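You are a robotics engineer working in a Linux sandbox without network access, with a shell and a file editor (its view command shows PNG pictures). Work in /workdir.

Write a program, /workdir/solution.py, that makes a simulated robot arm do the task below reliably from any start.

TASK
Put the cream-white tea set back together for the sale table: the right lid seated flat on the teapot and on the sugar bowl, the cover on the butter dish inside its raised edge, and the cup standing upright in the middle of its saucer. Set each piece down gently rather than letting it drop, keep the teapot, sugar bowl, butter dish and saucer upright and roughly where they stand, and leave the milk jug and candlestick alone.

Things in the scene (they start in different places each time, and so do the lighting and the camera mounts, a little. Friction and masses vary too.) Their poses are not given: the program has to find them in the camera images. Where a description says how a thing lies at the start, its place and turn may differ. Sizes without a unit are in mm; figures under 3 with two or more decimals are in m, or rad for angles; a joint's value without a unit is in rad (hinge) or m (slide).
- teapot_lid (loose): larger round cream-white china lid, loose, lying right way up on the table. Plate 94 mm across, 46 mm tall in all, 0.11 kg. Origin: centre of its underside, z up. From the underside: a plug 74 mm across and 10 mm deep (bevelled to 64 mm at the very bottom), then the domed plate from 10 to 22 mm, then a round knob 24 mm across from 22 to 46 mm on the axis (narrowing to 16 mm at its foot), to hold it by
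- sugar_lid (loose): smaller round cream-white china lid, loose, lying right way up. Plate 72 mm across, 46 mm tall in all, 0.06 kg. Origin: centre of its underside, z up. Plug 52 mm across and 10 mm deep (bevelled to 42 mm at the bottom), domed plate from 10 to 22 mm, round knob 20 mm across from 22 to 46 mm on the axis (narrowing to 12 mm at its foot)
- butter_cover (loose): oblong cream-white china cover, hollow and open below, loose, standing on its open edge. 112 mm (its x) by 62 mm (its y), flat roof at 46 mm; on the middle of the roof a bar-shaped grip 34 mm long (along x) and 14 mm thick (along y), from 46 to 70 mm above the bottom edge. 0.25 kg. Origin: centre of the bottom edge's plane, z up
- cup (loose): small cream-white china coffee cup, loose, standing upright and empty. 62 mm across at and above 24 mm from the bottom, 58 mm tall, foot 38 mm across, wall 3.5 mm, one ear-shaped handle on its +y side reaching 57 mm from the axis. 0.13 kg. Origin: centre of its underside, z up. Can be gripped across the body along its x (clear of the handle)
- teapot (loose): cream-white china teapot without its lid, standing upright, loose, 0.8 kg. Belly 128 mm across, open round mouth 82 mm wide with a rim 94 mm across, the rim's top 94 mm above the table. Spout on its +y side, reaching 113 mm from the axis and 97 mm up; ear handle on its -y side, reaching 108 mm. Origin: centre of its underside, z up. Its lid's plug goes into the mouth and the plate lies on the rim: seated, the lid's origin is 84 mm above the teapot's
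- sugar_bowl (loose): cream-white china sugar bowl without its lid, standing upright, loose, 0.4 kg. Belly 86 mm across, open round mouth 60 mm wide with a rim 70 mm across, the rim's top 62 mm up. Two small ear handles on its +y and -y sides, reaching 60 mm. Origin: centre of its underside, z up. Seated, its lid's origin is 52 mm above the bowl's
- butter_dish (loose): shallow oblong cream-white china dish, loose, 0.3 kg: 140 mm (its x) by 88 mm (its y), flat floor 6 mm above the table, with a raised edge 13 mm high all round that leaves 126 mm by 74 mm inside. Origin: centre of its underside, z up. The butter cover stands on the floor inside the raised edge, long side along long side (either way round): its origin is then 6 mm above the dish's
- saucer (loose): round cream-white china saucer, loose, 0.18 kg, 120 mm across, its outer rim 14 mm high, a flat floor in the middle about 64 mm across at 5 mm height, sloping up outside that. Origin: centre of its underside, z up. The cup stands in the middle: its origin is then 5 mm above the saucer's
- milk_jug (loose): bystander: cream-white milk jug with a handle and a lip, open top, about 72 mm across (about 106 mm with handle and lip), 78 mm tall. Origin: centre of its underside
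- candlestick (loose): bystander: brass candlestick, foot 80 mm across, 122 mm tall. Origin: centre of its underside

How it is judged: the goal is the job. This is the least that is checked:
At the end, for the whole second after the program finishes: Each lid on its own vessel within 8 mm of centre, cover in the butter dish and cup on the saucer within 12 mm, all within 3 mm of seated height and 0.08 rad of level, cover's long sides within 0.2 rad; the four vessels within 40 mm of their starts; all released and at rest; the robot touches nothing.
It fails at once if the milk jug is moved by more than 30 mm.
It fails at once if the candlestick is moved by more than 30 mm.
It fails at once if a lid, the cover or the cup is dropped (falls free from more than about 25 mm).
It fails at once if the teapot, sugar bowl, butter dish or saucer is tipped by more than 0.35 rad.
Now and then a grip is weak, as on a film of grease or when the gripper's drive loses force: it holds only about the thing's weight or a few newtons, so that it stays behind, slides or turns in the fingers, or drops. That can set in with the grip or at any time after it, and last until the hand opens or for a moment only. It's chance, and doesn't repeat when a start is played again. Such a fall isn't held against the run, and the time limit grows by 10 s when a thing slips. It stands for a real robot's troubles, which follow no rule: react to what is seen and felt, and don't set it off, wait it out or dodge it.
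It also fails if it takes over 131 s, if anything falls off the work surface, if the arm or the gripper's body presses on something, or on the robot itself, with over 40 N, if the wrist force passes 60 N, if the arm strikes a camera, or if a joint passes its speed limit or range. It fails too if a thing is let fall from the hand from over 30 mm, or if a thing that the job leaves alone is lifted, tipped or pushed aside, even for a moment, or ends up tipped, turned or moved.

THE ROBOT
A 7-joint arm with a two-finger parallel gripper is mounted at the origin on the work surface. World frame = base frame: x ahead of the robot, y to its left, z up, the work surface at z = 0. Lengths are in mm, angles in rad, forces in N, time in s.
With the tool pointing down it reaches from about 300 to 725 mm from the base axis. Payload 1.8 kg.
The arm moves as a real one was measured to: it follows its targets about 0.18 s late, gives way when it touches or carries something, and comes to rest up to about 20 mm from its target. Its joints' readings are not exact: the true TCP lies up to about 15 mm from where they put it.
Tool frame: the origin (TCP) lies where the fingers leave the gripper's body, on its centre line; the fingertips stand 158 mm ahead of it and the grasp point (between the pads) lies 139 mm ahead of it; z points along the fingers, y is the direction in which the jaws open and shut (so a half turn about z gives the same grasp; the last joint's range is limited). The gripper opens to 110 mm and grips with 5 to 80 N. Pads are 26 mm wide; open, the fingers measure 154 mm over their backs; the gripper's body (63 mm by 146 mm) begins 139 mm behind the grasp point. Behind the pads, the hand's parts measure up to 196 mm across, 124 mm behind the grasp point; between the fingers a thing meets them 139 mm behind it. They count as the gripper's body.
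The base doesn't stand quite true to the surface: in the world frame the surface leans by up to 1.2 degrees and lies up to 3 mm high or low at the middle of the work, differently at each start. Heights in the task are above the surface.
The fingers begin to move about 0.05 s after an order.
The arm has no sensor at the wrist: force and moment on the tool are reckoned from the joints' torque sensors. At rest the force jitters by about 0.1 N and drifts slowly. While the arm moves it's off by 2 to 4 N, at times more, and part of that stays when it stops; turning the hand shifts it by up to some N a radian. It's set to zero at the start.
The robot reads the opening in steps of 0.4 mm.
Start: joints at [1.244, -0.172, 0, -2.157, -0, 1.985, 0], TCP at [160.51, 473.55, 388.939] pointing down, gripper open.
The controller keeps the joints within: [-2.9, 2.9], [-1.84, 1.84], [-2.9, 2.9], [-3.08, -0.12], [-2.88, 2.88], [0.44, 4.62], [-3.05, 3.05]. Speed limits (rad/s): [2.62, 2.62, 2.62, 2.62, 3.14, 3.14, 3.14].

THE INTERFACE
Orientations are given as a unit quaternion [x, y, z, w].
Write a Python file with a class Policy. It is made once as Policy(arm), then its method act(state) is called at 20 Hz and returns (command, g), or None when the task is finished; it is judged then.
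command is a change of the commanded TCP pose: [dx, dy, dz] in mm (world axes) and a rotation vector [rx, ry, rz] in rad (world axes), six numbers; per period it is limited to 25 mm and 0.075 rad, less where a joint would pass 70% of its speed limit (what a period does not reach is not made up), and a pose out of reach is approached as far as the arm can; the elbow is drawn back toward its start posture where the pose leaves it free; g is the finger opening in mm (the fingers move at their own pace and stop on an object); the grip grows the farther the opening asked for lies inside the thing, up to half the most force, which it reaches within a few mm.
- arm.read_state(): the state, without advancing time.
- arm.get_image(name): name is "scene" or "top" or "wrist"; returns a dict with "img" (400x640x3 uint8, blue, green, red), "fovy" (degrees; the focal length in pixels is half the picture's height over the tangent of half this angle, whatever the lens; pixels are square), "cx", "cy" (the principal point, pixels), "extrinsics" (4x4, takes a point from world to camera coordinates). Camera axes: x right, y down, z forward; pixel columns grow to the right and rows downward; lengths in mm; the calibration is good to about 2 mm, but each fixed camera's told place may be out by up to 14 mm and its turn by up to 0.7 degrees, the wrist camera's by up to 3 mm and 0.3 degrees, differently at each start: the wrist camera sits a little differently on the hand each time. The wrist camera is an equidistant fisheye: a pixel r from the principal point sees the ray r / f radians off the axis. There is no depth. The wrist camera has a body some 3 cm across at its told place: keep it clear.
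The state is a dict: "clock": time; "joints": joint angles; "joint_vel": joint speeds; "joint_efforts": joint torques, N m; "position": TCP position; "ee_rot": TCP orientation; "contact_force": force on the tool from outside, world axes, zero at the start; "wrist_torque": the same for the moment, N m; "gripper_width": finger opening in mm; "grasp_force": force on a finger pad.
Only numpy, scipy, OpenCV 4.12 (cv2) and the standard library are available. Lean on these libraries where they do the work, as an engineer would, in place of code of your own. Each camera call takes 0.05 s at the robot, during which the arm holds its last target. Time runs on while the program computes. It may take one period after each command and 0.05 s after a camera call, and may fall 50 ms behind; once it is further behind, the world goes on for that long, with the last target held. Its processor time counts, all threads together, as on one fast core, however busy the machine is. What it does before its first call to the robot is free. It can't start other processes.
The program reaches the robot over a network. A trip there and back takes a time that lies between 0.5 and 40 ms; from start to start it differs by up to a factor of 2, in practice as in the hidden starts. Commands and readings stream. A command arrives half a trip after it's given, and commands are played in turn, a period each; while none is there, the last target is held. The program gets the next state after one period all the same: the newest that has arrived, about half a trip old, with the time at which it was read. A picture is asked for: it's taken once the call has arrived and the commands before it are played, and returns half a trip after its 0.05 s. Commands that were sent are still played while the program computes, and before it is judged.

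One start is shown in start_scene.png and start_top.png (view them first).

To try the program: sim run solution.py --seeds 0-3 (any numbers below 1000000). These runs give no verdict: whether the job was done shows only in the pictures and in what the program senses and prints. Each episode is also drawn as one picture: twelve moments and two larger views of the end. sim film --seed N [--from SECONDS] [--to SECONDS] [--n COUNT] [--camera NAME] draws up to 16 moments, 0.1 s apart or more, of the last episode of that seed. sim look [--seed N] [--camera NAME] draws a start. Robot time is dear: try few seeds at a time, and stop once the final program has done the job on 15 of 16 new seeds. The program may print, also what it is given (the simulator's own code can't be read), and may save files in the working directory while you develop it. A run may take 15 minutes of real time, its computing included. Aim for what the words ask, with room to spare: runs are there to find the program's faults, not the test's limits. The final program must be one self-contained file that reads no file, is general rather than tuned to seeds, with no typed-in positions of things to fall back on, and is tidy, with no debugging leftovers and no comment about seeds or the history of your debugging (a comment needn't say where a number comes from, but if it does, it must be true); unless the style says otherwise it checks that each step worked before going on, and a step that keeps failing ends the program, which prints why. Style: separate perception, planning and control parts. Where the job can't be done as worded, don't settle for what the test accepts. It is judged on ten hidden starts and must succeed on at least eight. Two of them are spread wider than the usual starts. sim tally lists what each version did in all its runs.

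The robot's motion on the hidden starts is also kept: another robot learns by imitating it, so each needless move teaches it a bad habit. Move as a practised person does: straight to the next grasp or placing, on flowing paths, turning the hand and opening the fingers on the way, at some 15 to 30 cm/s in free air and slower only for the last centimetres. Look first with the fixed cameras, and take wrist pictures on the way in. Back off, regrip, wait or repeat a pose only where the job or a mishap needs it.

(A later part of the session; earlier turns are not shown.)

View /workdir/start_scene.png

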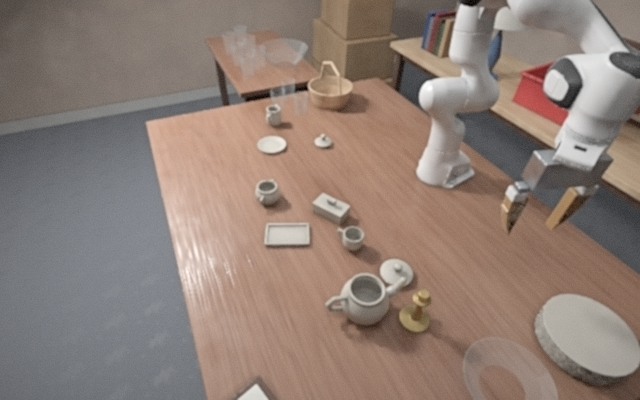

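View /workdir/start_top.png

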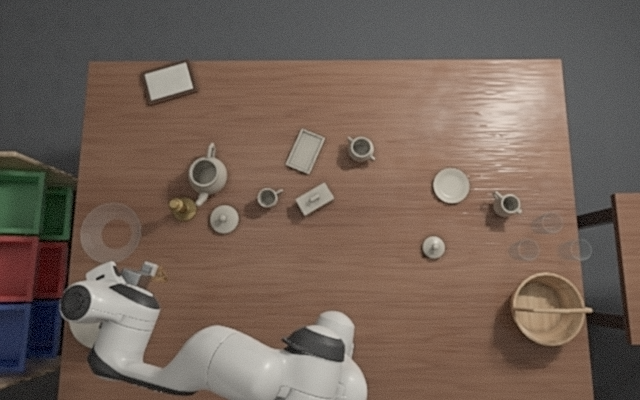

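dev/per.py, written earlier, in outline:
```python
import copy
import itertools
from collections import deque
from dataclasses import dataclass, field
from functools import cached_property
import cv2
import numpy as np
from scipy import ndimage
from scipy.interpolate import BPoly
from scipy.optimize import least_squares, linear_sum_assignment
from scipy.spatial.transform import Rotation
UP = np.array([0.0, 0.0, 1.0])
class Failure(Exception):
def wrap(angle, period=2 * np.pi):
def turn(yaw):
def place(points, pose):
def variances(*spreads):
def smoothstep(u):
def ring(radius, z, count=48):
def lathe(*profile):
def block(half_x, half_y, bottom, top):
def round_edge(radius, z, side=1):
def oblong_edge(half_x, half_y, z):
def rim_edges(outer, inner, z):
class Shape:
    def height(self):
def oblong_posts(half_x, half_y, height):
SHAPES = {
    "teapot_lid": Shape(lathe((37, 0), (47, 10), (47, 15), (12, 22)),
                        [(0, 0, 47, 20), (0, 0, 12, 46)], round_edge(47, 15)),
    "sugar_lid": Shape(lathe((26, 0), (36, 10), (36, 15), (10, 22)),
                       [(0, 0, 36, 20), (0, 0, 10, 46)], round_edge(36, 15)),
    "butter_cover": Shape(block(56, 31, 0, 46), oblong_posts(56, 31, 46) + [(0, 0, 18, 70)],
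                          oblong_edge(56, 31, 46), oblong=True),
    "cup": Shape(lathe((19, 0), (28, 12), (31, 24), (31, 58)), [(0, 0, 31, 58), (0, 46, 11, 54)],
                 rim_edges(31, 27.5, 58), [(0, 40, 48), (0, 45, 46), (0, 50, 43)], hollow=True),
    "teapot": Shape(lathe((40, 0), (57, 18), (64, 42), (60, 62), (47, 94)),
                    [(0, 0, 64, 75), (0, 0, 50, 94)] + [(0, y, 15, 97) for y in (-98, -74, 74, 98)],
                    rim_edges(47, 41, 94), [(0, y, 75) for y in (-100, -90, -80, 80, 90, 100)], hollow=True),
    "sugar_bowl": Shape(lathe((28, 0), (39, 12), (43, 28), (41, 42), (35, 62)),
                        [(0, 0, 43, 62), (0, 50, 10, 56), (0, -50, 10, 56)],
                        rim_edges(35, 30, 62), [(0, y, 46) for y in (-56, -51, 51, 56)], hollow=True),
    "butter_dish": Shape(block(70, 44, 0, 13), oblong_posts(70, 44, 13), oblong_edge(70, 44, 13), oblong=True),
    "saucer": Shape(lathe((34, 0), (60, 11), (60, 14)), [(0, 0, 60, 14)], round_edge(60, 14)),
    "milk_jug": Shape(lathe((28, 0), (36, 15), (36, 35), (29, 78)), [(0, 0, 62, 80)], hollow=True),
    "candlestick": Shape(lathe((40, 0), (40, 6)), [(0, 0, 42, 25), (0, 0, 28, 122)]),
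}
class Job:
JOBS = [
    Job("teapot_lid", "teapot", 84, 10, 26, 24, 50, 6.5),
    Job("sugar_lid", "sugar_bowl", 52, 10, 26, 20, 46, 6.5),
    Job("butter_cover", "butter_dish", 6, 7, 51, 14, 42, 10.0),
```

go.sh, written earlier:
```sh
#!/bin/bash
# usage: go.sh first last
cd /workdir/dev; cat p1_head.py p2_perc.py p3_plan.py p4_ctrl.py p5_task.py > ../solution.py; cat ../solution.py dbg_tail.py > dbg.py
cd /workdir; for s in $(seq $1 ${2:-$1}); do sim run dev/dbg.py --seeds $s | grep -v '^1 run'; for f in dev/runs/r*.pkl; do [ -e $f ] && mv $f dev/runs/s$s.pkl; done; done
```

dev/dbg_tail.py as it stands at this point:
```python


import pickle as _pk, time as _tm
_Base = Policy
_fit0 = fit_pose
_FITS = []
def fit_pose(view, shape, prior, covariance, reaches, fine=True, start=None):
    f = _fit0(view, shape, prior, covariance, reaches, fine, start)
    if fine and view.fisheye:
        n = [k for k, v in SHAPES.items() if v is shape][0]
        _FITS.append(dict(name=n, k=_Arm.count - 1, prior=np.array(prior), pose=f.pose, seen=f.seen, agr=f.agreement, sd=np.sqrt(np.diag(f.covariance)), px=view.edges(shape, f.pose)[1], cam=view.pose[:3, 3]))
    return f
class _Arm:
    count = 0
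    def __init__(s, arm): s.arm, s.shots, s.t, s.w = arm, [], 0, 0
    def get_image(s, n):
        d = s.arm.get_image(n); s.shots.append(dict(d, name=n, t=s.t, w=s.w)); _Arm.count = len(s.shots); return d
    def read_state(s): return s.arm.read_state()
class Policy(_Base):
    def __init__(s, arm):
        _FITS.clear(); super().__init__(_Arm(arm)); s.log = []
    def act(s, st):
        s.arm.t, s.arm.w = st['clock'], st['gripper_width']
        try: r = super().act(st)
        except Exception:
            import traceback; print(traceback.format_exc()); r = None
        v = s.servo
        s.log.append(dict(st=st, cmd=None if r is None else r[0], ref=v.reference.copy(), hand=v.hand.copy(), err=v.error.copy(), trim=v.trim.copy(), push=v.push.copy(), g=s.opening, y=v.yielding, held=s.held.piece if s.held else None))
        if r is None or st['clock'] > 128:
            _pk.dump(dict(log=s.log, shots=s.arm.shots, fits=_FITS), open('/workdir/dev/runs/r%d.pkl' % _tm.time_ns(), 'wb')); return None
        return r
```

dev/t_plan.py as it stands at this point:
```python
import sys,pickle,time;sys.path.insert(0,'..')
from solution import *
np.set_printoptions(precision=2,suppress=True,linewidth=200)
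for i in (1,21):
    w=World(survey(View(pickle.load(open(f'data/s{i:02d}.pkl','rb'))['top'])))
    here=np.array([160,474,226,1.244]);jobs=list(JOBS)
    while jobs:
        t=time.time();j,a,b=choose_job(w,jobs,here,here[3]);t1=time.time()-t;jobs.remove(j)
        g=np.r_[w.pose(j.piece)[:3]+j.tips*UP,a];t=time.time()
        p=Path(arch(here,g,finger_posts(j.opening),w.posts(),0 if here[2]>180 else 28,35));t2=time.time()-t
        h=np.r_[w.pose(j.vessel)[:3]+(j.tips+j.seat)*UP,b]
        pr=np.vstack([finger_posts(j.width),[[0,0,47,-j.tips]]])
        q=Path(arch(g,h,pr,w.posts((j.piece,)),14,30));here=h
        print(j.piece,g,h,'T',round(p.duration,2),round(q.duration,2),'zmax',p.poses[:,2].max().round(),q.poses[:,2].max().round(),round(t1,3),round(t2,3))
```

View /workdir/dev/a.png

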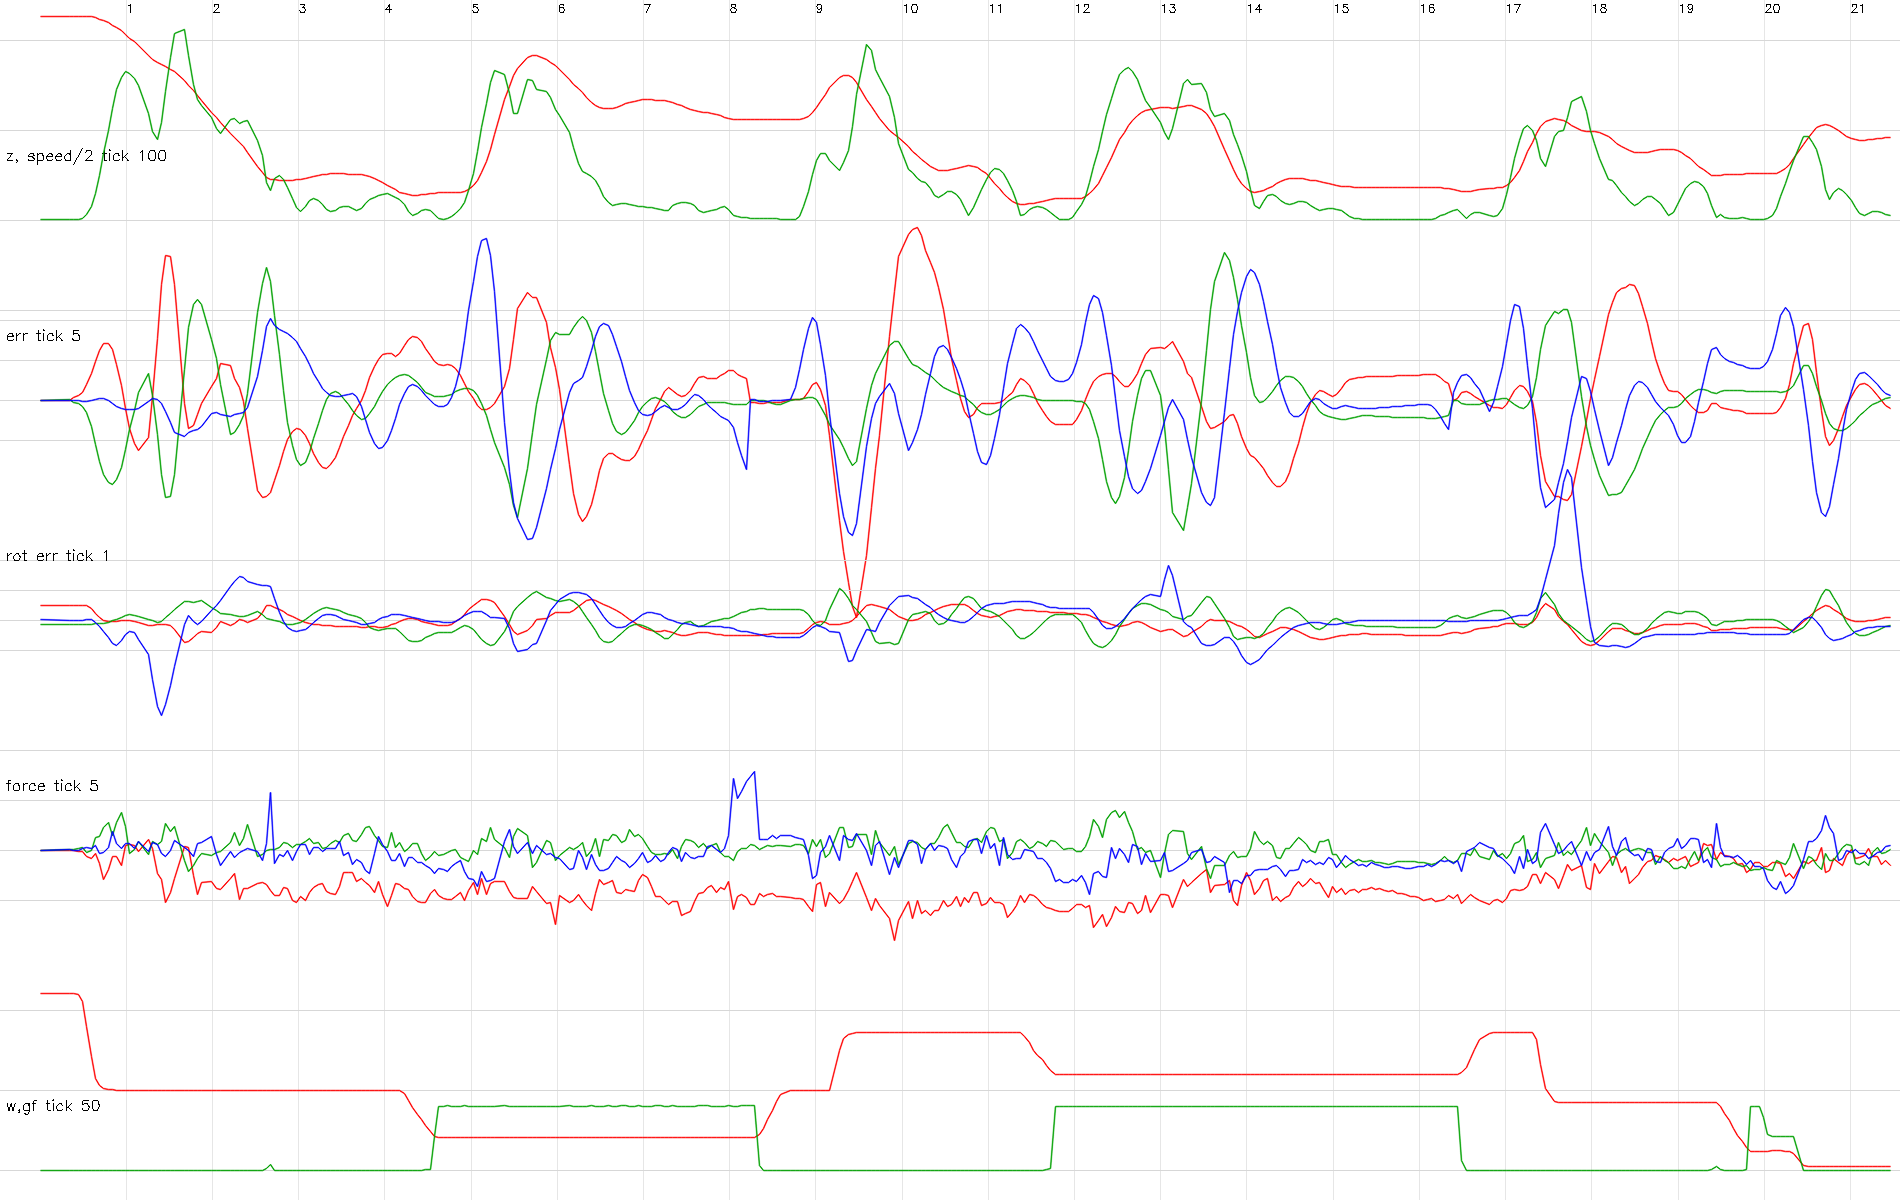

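```bash
cd /workdir/dev; sed -i 's/ push=v.push.copy(),//' dbg_tail.py; cp runs/s1.pkl runs/s9001.pkl; wc -l p?_*.py; ./go.sh 1; python3 show.py 1 plot
```

View /workdir/dev/a.png

```text
  182 p1_head.py
  421 p2_perc.py
  139 p3_plan.py
  111 p4_ctrl.py
  355 p5_task.py
 1208 total
seed 1: ran (26.89 s, 0.12 s of it while the program computed)
  peaks (forces smoothed over 0.04 s; joint_speed as a share of its limit): {'wrist_N': 7.63, 'joint_speed': 0.45}
  printed:
    teapot_lid touched True miss [-0.3  0.7 -3.2] grip [ -0.81   1.2  -30.66  -0.4 ] skew [ 0.01  -0.002 -0.011] 6.1167
       after [ 0.46  0.6  -2.81 -0.59]
    cup touched True miss [ 2.9  0.9 -1.9] grip [ -0.2    1.72 -23.12   1.39] skew [ 0.011 -0.008 -0.015] 12.0
       after [ 4.2   1.73 -1.6   1.78]
    butter_cover touched True miss [ 1.5 -0.3 -1.2] grip [ -0.81   4.24 -51.29  -0.  ] skew [ 0.011 -0.004 -0.015] 17.1
       after [ 3.78 -1.83  0.34  0.01]
    sugar_lid touched True miss [ 1.5 -0.4 -5.3] grip [ -0.85   1.73 -30.08  -0.78] skew [ 0.012 -0.004 -0.015] 24.0083
       after [ 2.09 -0.5  -3.62 -1.18]
    The tea set is together.
seed 1 drawn, picture: /workdir/pics/film_28_1.png
```

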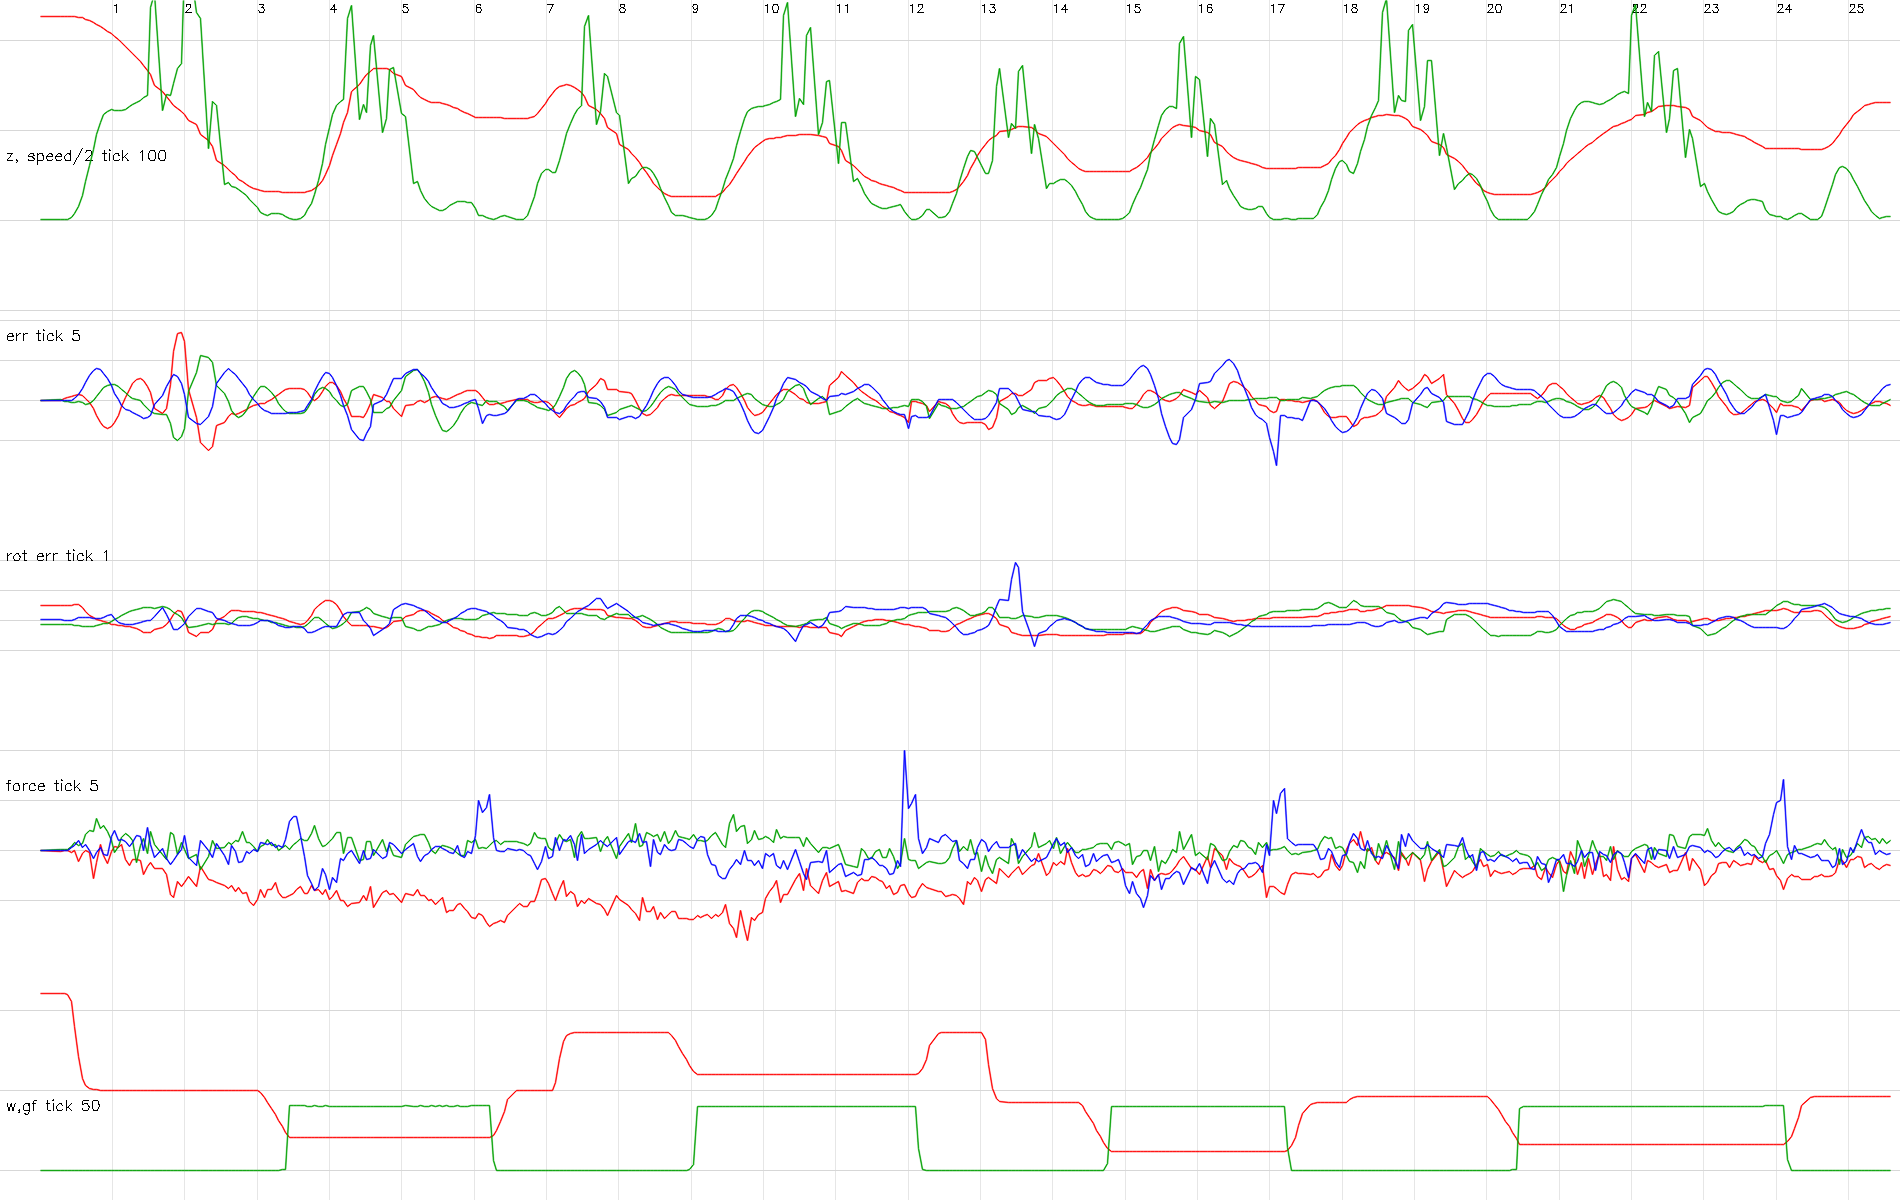

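```bash
cd /workdir/dev; python3 show.py 1 fits;python3 show.py 1 log 3.1 4.0
```

View /workdir/pics/film_28_1.png

```text
1.58 2 teapot_lid [503.6 192.7   6.8] -0.001 d [ 19.7 -23.3   6.8] seen 1.00 agr 1.00 [0.7 1.  1.7] cam [-131.  201.  370.]
2.05 3 teapot_lid [503.6 190.    4.3] -0.001 d [-0.1 -2.6 -2.6] seen 1.00 agr 1.00 [0.2 0.4 1.1] cam [-10.  97. 331.]
2.05 3 teapot [647.2  68.8   4.5] 0.349 d [ 2.1 -1.   0.3] seen 1.00 agr 1.00 [0.8 1.1 1.2] cam [-154.  218.  331.]
2.22 4 teapot_lid [503.2 189.2   3.5] -0.001 d [-0.2 -0.7 -0.5] seen 0.88 agr 1.00 [0.2 0.3 1. ] cam [ 31.  64. 318.]
2.22 4 teapot [646.8  68.4   4.1] 0.349 d [-0.2 -0.2 -0.1] seen 1.00 agr 0.99 [0.5 0.7 0.9] cam [-113.  184.  318.]
2.43 5 teapot_lid [502.8 189.    3.3] -0.001 d [-0.1 -0.  -0. ] seen 0.75 agr 1.00 [0.3 0.3 0.9] cam [ 55.  45. 291.]
2.43 5 teapot [646.5  68.5   4. ] 0.349 d [-0.   0.3  0.1] seen 1.00 agr 0.99 [0.4 0.6 0.7] cam [-89. 166. 291.]
4.30 6 teapot_lid [ -0.4   1.8 -29.5] -0.397 d [-1.2  1.8 -2. ] seen 0.60 agr 1.00 [0.3 0.3 1.1] cam [ 69.  15. 251.]
4.30 6 teapot [646.7  66.4   4. ] 0.349 d [-0.1 -1.9  0.1] seen 1.00 agr 0.98 [0.3 0.6 0.9] cam [-64. 144. 352.]
4.62 7 teapot_lid [ -0.6   1.6 -30.1] -0.397 d [-0.2 -0.2 -0.6] seen 0.60 agr 0.90 [0.3 0.3 1.1] cam [ 69.  15. 252.]
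4.62 7 teapot [646.3  64.3   3.1] 0.349 d [ 0.  -1.3 -0.3] seen 0.83 agr 0.88 [0.4 0.6 1.3] cam [ -6.  92. 386.]
4.88 8 teapot_lid [ -0.1   1.  -29.4] -0.397 d [ 0.5 -0.6  0.7] seen 0.58 agr 0.93 [0.3 0.3 1.2] cam [ 69.  16. 251.]
4.88 8 teapot [646.1  63.1   2.3] 0.349 d [ 0.3 -0.7 -0.3] seen 0.47 agr 0.69 [0.4 0.6 2. ] cam [ 42.  48. 385.]
5.05 9 teapot_lid [ -0.8   1.2 -30.7] -0.397 d [-0.7  0.2 -1.2] seen 0.60 agr 0.93 [0.3 0.3 1.1] cam [ 69.  16. 252.]
6.47 10 teapot_lid [646.4  63.9  83.3] -0.241 d [ 0.4 -1.6  0.8] seen 0.69 agr 1.00 [0.3 0.3 0.9] cam [ 65.  26. 252.]
7.58 11 cup [473.1 -14.    5.1] 1.309 d [-13.9  -0.4   2.4] seen 0.49 agr 0.21 [2.5 1.3 6.2] cam [153.  53. 349.]
7.58 11 saucer [ 595.5 -310.5    8.9] 0.0 d [-4.1  3.4  7.4] seen 1.00 agr 1.00 [0.4 1.6 1.6] cam [ 31. 350. 345.]
7.85 12 cup [481.7 -12.5   1.9] 1.309 d [-3.4 -0.5 -4. ] seen 1.00 agr 0.98 [0.5 0.2 1.3] cam [ 93.  23. 327.]
7.85 12 saucer [ 595.5 -309.3    8. ] 0.0 d [ 0.3  0.4 -0.5] seen 1.00 agr 1.00 [0.3 1.1 1.1] cam [-21. 320. 321.]
8.02 13 cup [481.7 -11.8   1.9] 1.309 d [-0.   0.3  0.2] seen 1.00 agr 0.98 [0.3 0.2 1. ] cam [ 76.  14. 309.]
8.02 13 saucer [ 595.6 -308.7    7.6] 0.0 d [ 0.1  0.2 -0.2] seen 1.00 agr 1.00 [0.3 0.9 0.9] cam [-38. 310. 303.]
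10.33 14 cup [ -0.3   1.6 -23.1] 1.389 d [-1.1  1.6  0.6] seen 0.60 agr 0.84 [0.4 0.3 1. ] cam [ 69.  15. 245.]
10.33 14 saucer [ 592.7 -311.1    9.5] 0.0 d [-1.5 -1.2  2.6] seen 0.60 agr 1.00 [0.4 1.3 1.8] cam [ 66. 198. 305.]
10.65 15 cup [ -0.2   1.7 -22.9] 1.389 d [0.1 0.1 0.2] seen 0.60 agr 0.78 [0.5 0.3 1.1] cam [ 69.  15. 245.]
10.65 15 saucer [ 591.1 -312.3    9.2] 0.0 d [-0.5 -1.   0.3] seen 0.33 agr 1.00 [0.3 1.2 2.6] cam [ 74. 126. 308.]
10.92 16 cup [ -0.1   1.6 -22.8] 1.389 d [ 0.1 -0.1  0.1] seen 0.60 agr 0.79 [0.4 0.3 1. ] cam [ 69.  15. 244.]
10.92 16 saucer [ 589.9 -313.6    6.5] 0.0 d [-0.5 -1.5 -2.2] seen 0.42 agr 1.00 [0.3 0.7 1.8] cam [ 64.  73. 304.]
11.13 17 cup [ -0.2   1.7 -23.1] 1.389 d [-0.1  0.1 -0.3] seen 0.60 agr 0.72 [0.5 0.3 1.1] cam [ 69.  15. 245.]
11.13 17 saucer [ 589.6 -313.9    4.5] 0.0 d [-0.2 -0.6 -1.7] seen 0.52 agr 1.00 [0.3 0.3 1.5] cam [ 58.  47. 288.]
12.30 18 cup [ 594.1 -312.     7.9] 1.777 d [ 0.1 -1.1  0.3] seen 0.94 agr 0.70 [0.4 0.3 1. ] cam [ 57.  40. 245.]
13.27 19 butter_cover [ 508.6 -207.1    1.5] 0.844 d [-1.7 -1.3 -2. ] seen 0.59 agr 1.00 [0.9 0.8 2.4] cam [125. -40. 317.]
13.27 19 butter_dish [ 695.4 -157.9   -1. ] 0.894 d [-3.4 -0.2 -4.5] seen 0.66 agr 1.00 [0.3 0.4 1.8] cam [-62. -89. 319.]
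13.58 20 butter_cover [ 509.7 -207.5    4. ] 0.848 d [ 0.3 -1.1  2.6] seen 0.73 agr 1.00 [0.3 0.3 1.3] cam [ 69.  23. 322.]
13.58 20 butter_dish [ 695.3 -157.4    0.7] 0.898 d [-0.9 -0.2  1.8] seen 0.62 agr 1.00 [0.5 0.3 1.7] cam [-117.  -27.  325.]
13.80 21 butter_cover [ 510.  -206.9    4.5] 0.851 d [-0.3  0.1  0.5] seen 0.82 agr 1.00 [0.2 0.3 0.9] cam [ 38.  54. 316.]
13.80 21 butter_dish [ 694.4 -155.9    3.1] 0.898 d [-1.3  1.   2.4] seen 0.66 agr 0.97 [0.6 0.4 1.7] cam [-146.    3.  318.]
15.81 22 butter_cover [ -0.6   1.6 -50.5] -0.0 d [ 0.5  1.6 -1.3] seen 0.48 agr 1.00 [0.2 0.4 1.5] cam [ 69.  15. 272.]
15.81 22 butter_dish [ 696.5 -158.8    1.4] 0.901 d [ 1.6 -1.6 -2.8] seen 0.77 agr 1.00 [0.4 0.3 1.1] cam [-51.  44. 325.]
16.02 23 butter_cover [ -0.8   1.7 -51.4] -0.002 d [-0.2  0.1 -1. ] seen 0.48 agr 0.96 [0.3 0.4 1.5] cam [ 69.  15. 273.]
16.02 23 butter_dish [ 697.  -159.3    1.5] 0.9 d [ 0.3  0.1 -0.3] seen 0.55 agr 1.00 [0.4 0.3 1.4] cam [ -7.  57. 321.]
16.23 24 butter_cover [ -0.8   4.2 -51.3] -0.0 d [-0.   2.6  0.1] seen 0.50 agr 0.79 [0.3 0.5 2.5] cam [ 69.  13. 273.]
16.23 24 butter_dish [ 697.2 -158.9    1.3] 0.899 d [ 0.1  0.7 -0.4] seen 0.45 agr 1.00 [0.4 0.4 1.6] cam [ 25.  62. 311.]
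17.45 25 butter_cover [ 701.2 -160.6    7.7] 0.904 d [ 1.7 -1.2  1.1] seen 0.48 agr 1.00 [0.3 0.3 1.5] cam [ 30.  64. 272.]
19.23 28 sugar_lid [ 409.8 -126.     4.1] 0.0 d [ 2.6 -2.7 -0.3] seen 0.73 agr 1.00 [0.4 0.4 1.8] cam [ 75.  60. 307.]
19.45 29 sugar_lid [ 409.7 -125.1    4. ] 0.0 d [-0.2  0.2  0.1] seen 0.79 agr 1.00 [0.3 0.3 1.1] cam [ 43.  61. 294.]
22.06 30 sugar_lid [ -0.7   2.  -27.1] -0.781 d [-1.1  2.  -2.5] seen 0.54 agr 0.96 [0.3 0.3 1.7] cam [ 69.  15. 249.]
22.06 30 sugar_bowl [515.2 310.5  -0.6] 1.134 d [-3.3 -2.5 -2.6] seen 1.00 agr 0.97 [0.2 0.6 1.4] cam [  -2. -114.  337.]
22.38 31 sugar_lid [ -1.    1.9 -28.6] -0.781 d [-0.3 -0.1 -1.5] seen 0.54 agr 1.00 [0.3 0.3 1.8] cam [ 70.  15. 250.]
22.38 31 sugar_bowl [516.2 310.1   1.2] 1.134 d [-0.2  0.   1. ] seen 1.00 agr 0.95 [0.2 0.3 1.3] cam [ 18. -35. 345.]
22.63 32 sugar_lid [ -0.9   1.9 -29.8] -0.781 d [ 0.1 -0.  -1.2] seen 0.54 agr 0.92 [0.3 0.3 1.9] cam [ 69.  15. 252.]
22.63 32 sugar_bowl [516.8 309.7   1.9] 1.134 d [-0.2 -0.1  0. ] seen 0.65 agr 0.84 [0.3 0.3 1.6] cam [ 33.  19. 347.]
22.85 33 sugar_lid [ -0.8   1.7 -30.1] -0.781 d [ 0.  -0.2 -0.3] seen 0.54 agr 0.77 [0.4 0.3 1.9] cam [ 69.  15. 252.]
24.36 34 sugar_lid [519.3 309.7  50.7] -0.044 d [-0.9  1.3  2. ] seen 0.62 agr 0.87 [0.3 0.4 1.2] cam [ 40.  58. 250.]
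3.10 [502.4 189.   29.3] [502.8 187.3  32.1] e [-0.4  1.7 -1.3] [ 0.2 -0.  -0. ] trim [-2.5  1.   3.6] F [-4.8  0.6  0.7] g 35.6 w 45.4 gf 0.0 
3.15 [502.4 189.   29.3] [502.7 187.6  31.7] e [-0.2  1.5 -1.5] [ 0.2 -0.  -0. ] trim [-2.6  1.1  3.4] F [-4.   1.1  0.5] g 32.0 w 42.0 gf 0.0 
3.20 [502.4 189.   29.3] [502.4 188.   31.4] e [ 0.1  1.  -1.6] [ 0.2 -0.1 -0.1] trim [-2.6  1.3  3.2] F [-4.   0.4  0.8] g 28.2 w 38.2 gf 0.0 Y
3.25 [502.4 189.   29.3] [502.  188.7  31.3] e [ 0.4  0.3 -1.7] [ 0.1 -0.1 -0.1] trim [-2.6  1.3  3.2] F [-3.2  0.5  0.2] g 24.4 w 34.8 gf 0.0 Y
3.30 [502.4 189.   29.3] [501.7 189.4  31.2] e [ 0.7 -0.4 -1.7] [ 0.1 -0.1 -0.2] trim [-2.6  1.3  3.2] F [-4.3 -0.   0.5] g 20.6 w 31.0 gf 0.0 Y
3.35 [502.4 189.   29.3] [501.4 190.1  31.1] e [ 1.1 -1.1 -1.7] [ 0.  -0.2 -0.2] trim [-2.6  1.3  3.2] F [-4.7  0.2  0.3] g 16.8 w 27.2 gf 0.2 Y
3.40 [502.4 189.   29.3] [501.2 190.5  31. ] e [ 1.3 -1.5 -1.6] [ 0.  -0.2 -0.2] trim [-2.6  1.3  3.2] F [-4.7  0.4  1. ] g 13.0 w 23.4 gf 0.2 Y
3.45 [502.4 189.   30.7] [501.  190.8  30.9] e [ 1.4 -1.7 -1.5] [-0.  -0.2 -0.3] trim [-2.6  1.3  3.2] F [-4.5  0.1  2.9] g 13.0 w 20.0 gf 40.1 
3.50 [502.4 189.   32.9] [501.  190.8  30.9] e [ 1.4 -1.7 -1.5] [-0.1 -0.2 -0.2] trim [-2.4  1.   3. ] F [-4.4  0.6  3.3] g 13.0 w 20.0 gf 40.0 
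3.55 [502.4 189.   37.2] [501.  190.8  30.9] e [ 1.5 -1.7 -1.5] [-0.1 -0.2 -0.2] trim [-2.2  0.8  2.8] F [-4.   0.8  3.4] g 13.0 w 20.0 gf 40.0 
3.60 [502.4 189.   43.3] [501.  190.8  30.9] e [ 1.4 -1.7 -1.5] [-0.1 -0.2 -0.2] trim [-2.   0.6  2.7] F [-3.7  1.1  1.5] g 13.0 w 20.0 gf 40.0 
3.65 [502.4 189.   51.2] [501.1 190.6  31.1] e [ 1.3 -1.6 -1.3] [-0.1 -0.2 -0.3] trim [-1.9  0.4  2.5] F [-4.4  0.9 -0.7] g 13.0 w 20.0 gf 40.0 
3.70 [502.4 189.   60.8] [501.6 190.   31.5] e [ 0.9 -1.  -0.7] [-0.  -0.1 -0.4] trim [-1.7  0.3  2.4] F [-4.3  0.9 -2.6] g 13.0 w 20.0 gf 40.0 
3.75 [502.6 188.9  72.2] [502.3 189.2  32.5] e [ 0.2 -0.1  0.1] [ 0.2 -0.  -0.4] trim [-1.7  0.3  2.4] F [-3.6  1.6 -3.3] g 13.0 w 20.0 gf 40.0 
3.80 [503.6 188.   85.2] [502.5 188.3  34.6] e [-0.1  0.7  1.1] [ 0.3  0.1 -0.4] trim [-1.7  0.4  2.5] F [-4.   2.5 -4. ] g 13.0 w 20.0 gf 40.0 
3.85 [505.8 186.2  98.3] [502.1 187.7  38.1] e [0.3 1.3 2.1] [ 0.5  0.1 -0.3] trim [-1.7  0.5  2.8] F [-3.9  1.1 -3.7] g 13.0 w 20.0 gf 40.0 
3.90 [509.3 183.2 110.2] [501.4 187.4  43.4] e [1.  1.6 2.9] [ 0.6 -0.  -0.3] trim [-1.6  0.7  3.2] F [-4.4  0.3 -1.9] g 13.0 w 20.0 gf 40.0 
3.95 [513.9 179.3 120.8] [500.8 187.4  50.7] e [1.7 1.5 3.4] [ 0.6 -0.1 -0.2] trim [-1.4  0.9  3.6] F [-4.   0.5 -2.5] g 13.0 w 20.0 gf 40.0 
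4.00 [519.8 174.2 130.4] [500.7 187.6  60. ] e [2.2 1.1 3.4] [ 0.7 -0.2 -0.2] trim [-1.1  1.   4. ] F [-4.9  0.9 -3.9] g 13.0 w 20.0 gf 40.0
```

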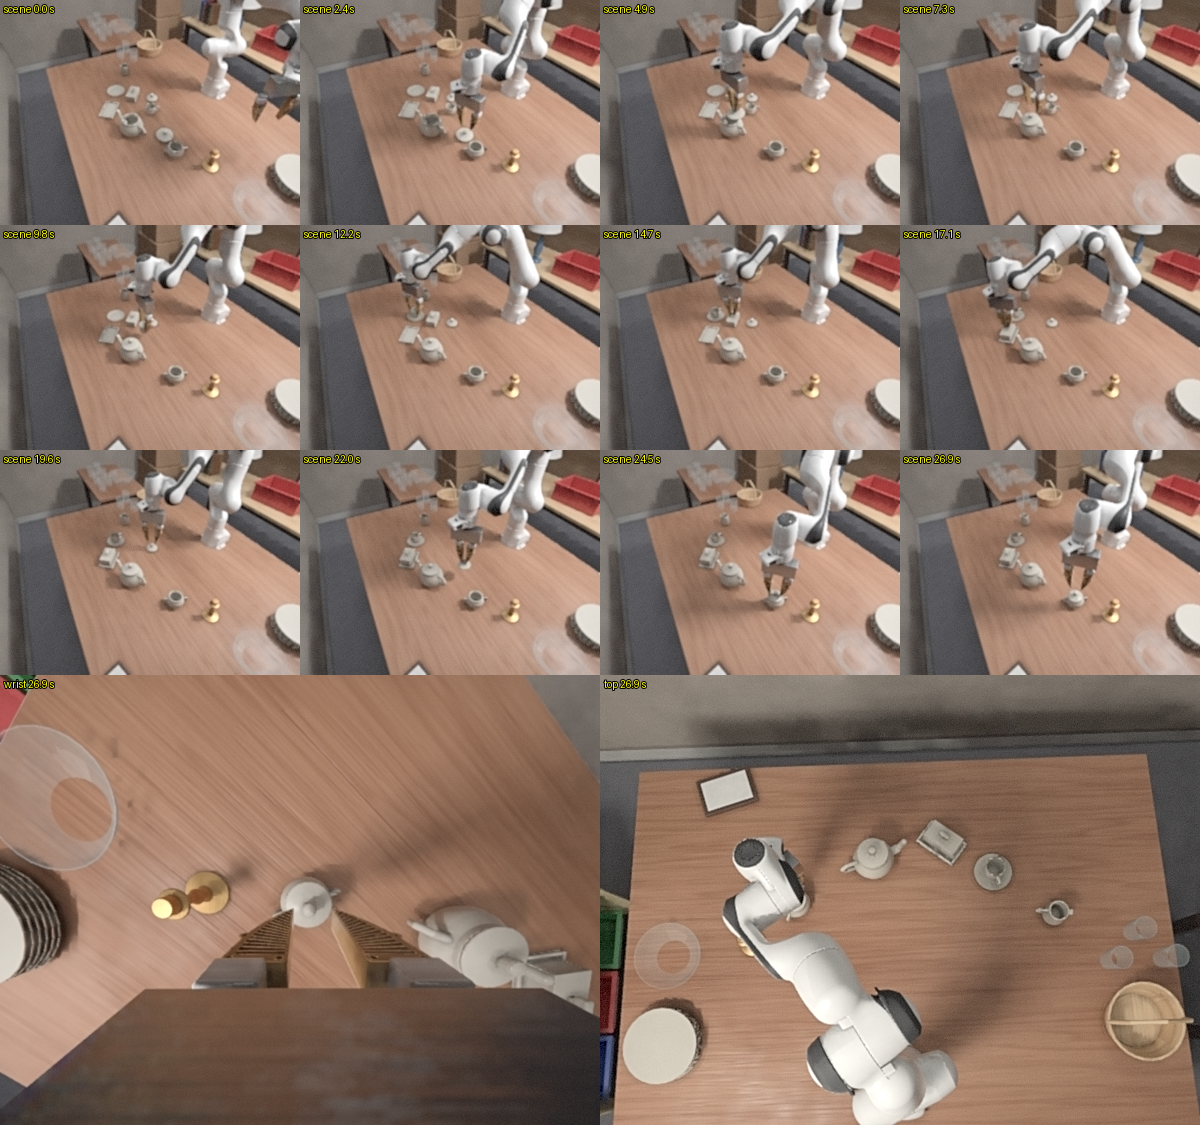

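```bash
cd /workdir/dev; cat > t_e.py <<'E'
import pickle,sys
from per import *
np.set_printoptions(precision=2,suppress=True,linewidth=200)
D=pickle.load(open('runs/s1.pkl','rb'));o=[]
for f in D['fits']:
    s=SHAPES[f['name']]
    if not s.hollow or f['agr']<.5: continue
    v=View(D['shots'][f['k']],True);px=f['px'];n=px-np.roll(px,24,0);n=np.vstack([px[:48]-px[:48].mean(0),-(px[48:]-px[48:].mean(0))]);n/=np.linalg.norm(n,axis=1,keepdims=True)
    off,ok=edge_offsets(v,px,n,3,.8)
    print(f['name'],f['k'],'outer',np.median(off[:48][ok[:48]]).round(2),ok[:48].mean().round(2),'inner',np.median(off[48:][ok[48:]]).round(2),ok[48:].mean().round(2))
    if f['k'] in (13,14,17,18,8,32):
        c=px.mean(0).round().astype(int);im=cv2.resize(D['shots'][f['k']]['img'][c[1]-70:c[1]+70,c[0]-70:c[0]+70],None,fx=4,fy=4,interpolation=cv2.INTER_CUBIC)
        for p,a,b in zip(px,off,ok): cv2.circle(im,tuple(((p-c+70)*4+1.5).round().astype(int).tolist()),1,(0,255,0) if b and abs(a)<1.2 else (0,0,255),-1)
        o.append(im)
row=[]
for i in (10,15,19):
    d=pickle.load(open(f'data/s{i:02d}.pkl','rb'));v=View(d['top']);L=survey(v);c=v.project(L['milk_jug'][:3]+(0,0,35)).round().astype(int)
    print(c,[b for b in blob_centres(v,v.china,16) if np.linalg.norm(b-c)<20])
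    im=cv2.cvtColor((v.china*255).astype(np.uint8),cv2.COLOR_GRAY2BGR)[c[1]-35:c[1]+35,c[0]-35:c[0]+35];row.append(cv2.resize(im,None,fx=8,fy=8))
cv2.imwrite('a.png',np.vstack([np.hstack(o[:3]),np.hstack(o[3:6]),np.hstack(row)]))
E
python3 t_e.py
```

View /workdir/dev/a.png

```text
teapot 3 outer -0.19 1.0 inner -0.17 1.0
teapot 4 outer -0.25 1.0 inner -0.24 1.0
teapot 5 outer -0.33 1.0 inner -0.31 1.0
teapot 6 outer -0.52 0.94 inner -0.21 1.0
teapot 7 outer -0.44 0.79 inner -0.19 0.96
teapot 8 outer -1.05 0.73 inner -0.2 0.73
cup 12 outer -0.02 1.0 inner 0.04 0.98
cup 13 outer -0.03 1.0 inner -0.09 0.98
cup 14 outer -0.55 0.79 inner -0.05 0.92
cup 15 outer -0.32 0.73 inner -0.06 0.88
cup 16 outer -0.31 0.81 inner 0.01 0.88
cup 17 outer -0.35 0.67 inner -0.03 0.92
cup 18 outer -0.36 0.69 inner -0.23 0.94
sugar_bowl 30 outer -0.23 0.98 inner -0.22 1.0
sugar_bowl 31 outer -0.09 0.96 inner -0.14 1.0
sugar_bowl 32 outer -0.15 0.77 inner -0.23 0.67
[471 223] [array([472., 222.])]
[463 210] [array([464., 209.])]
[463 222] [array([465., 222.])]
```

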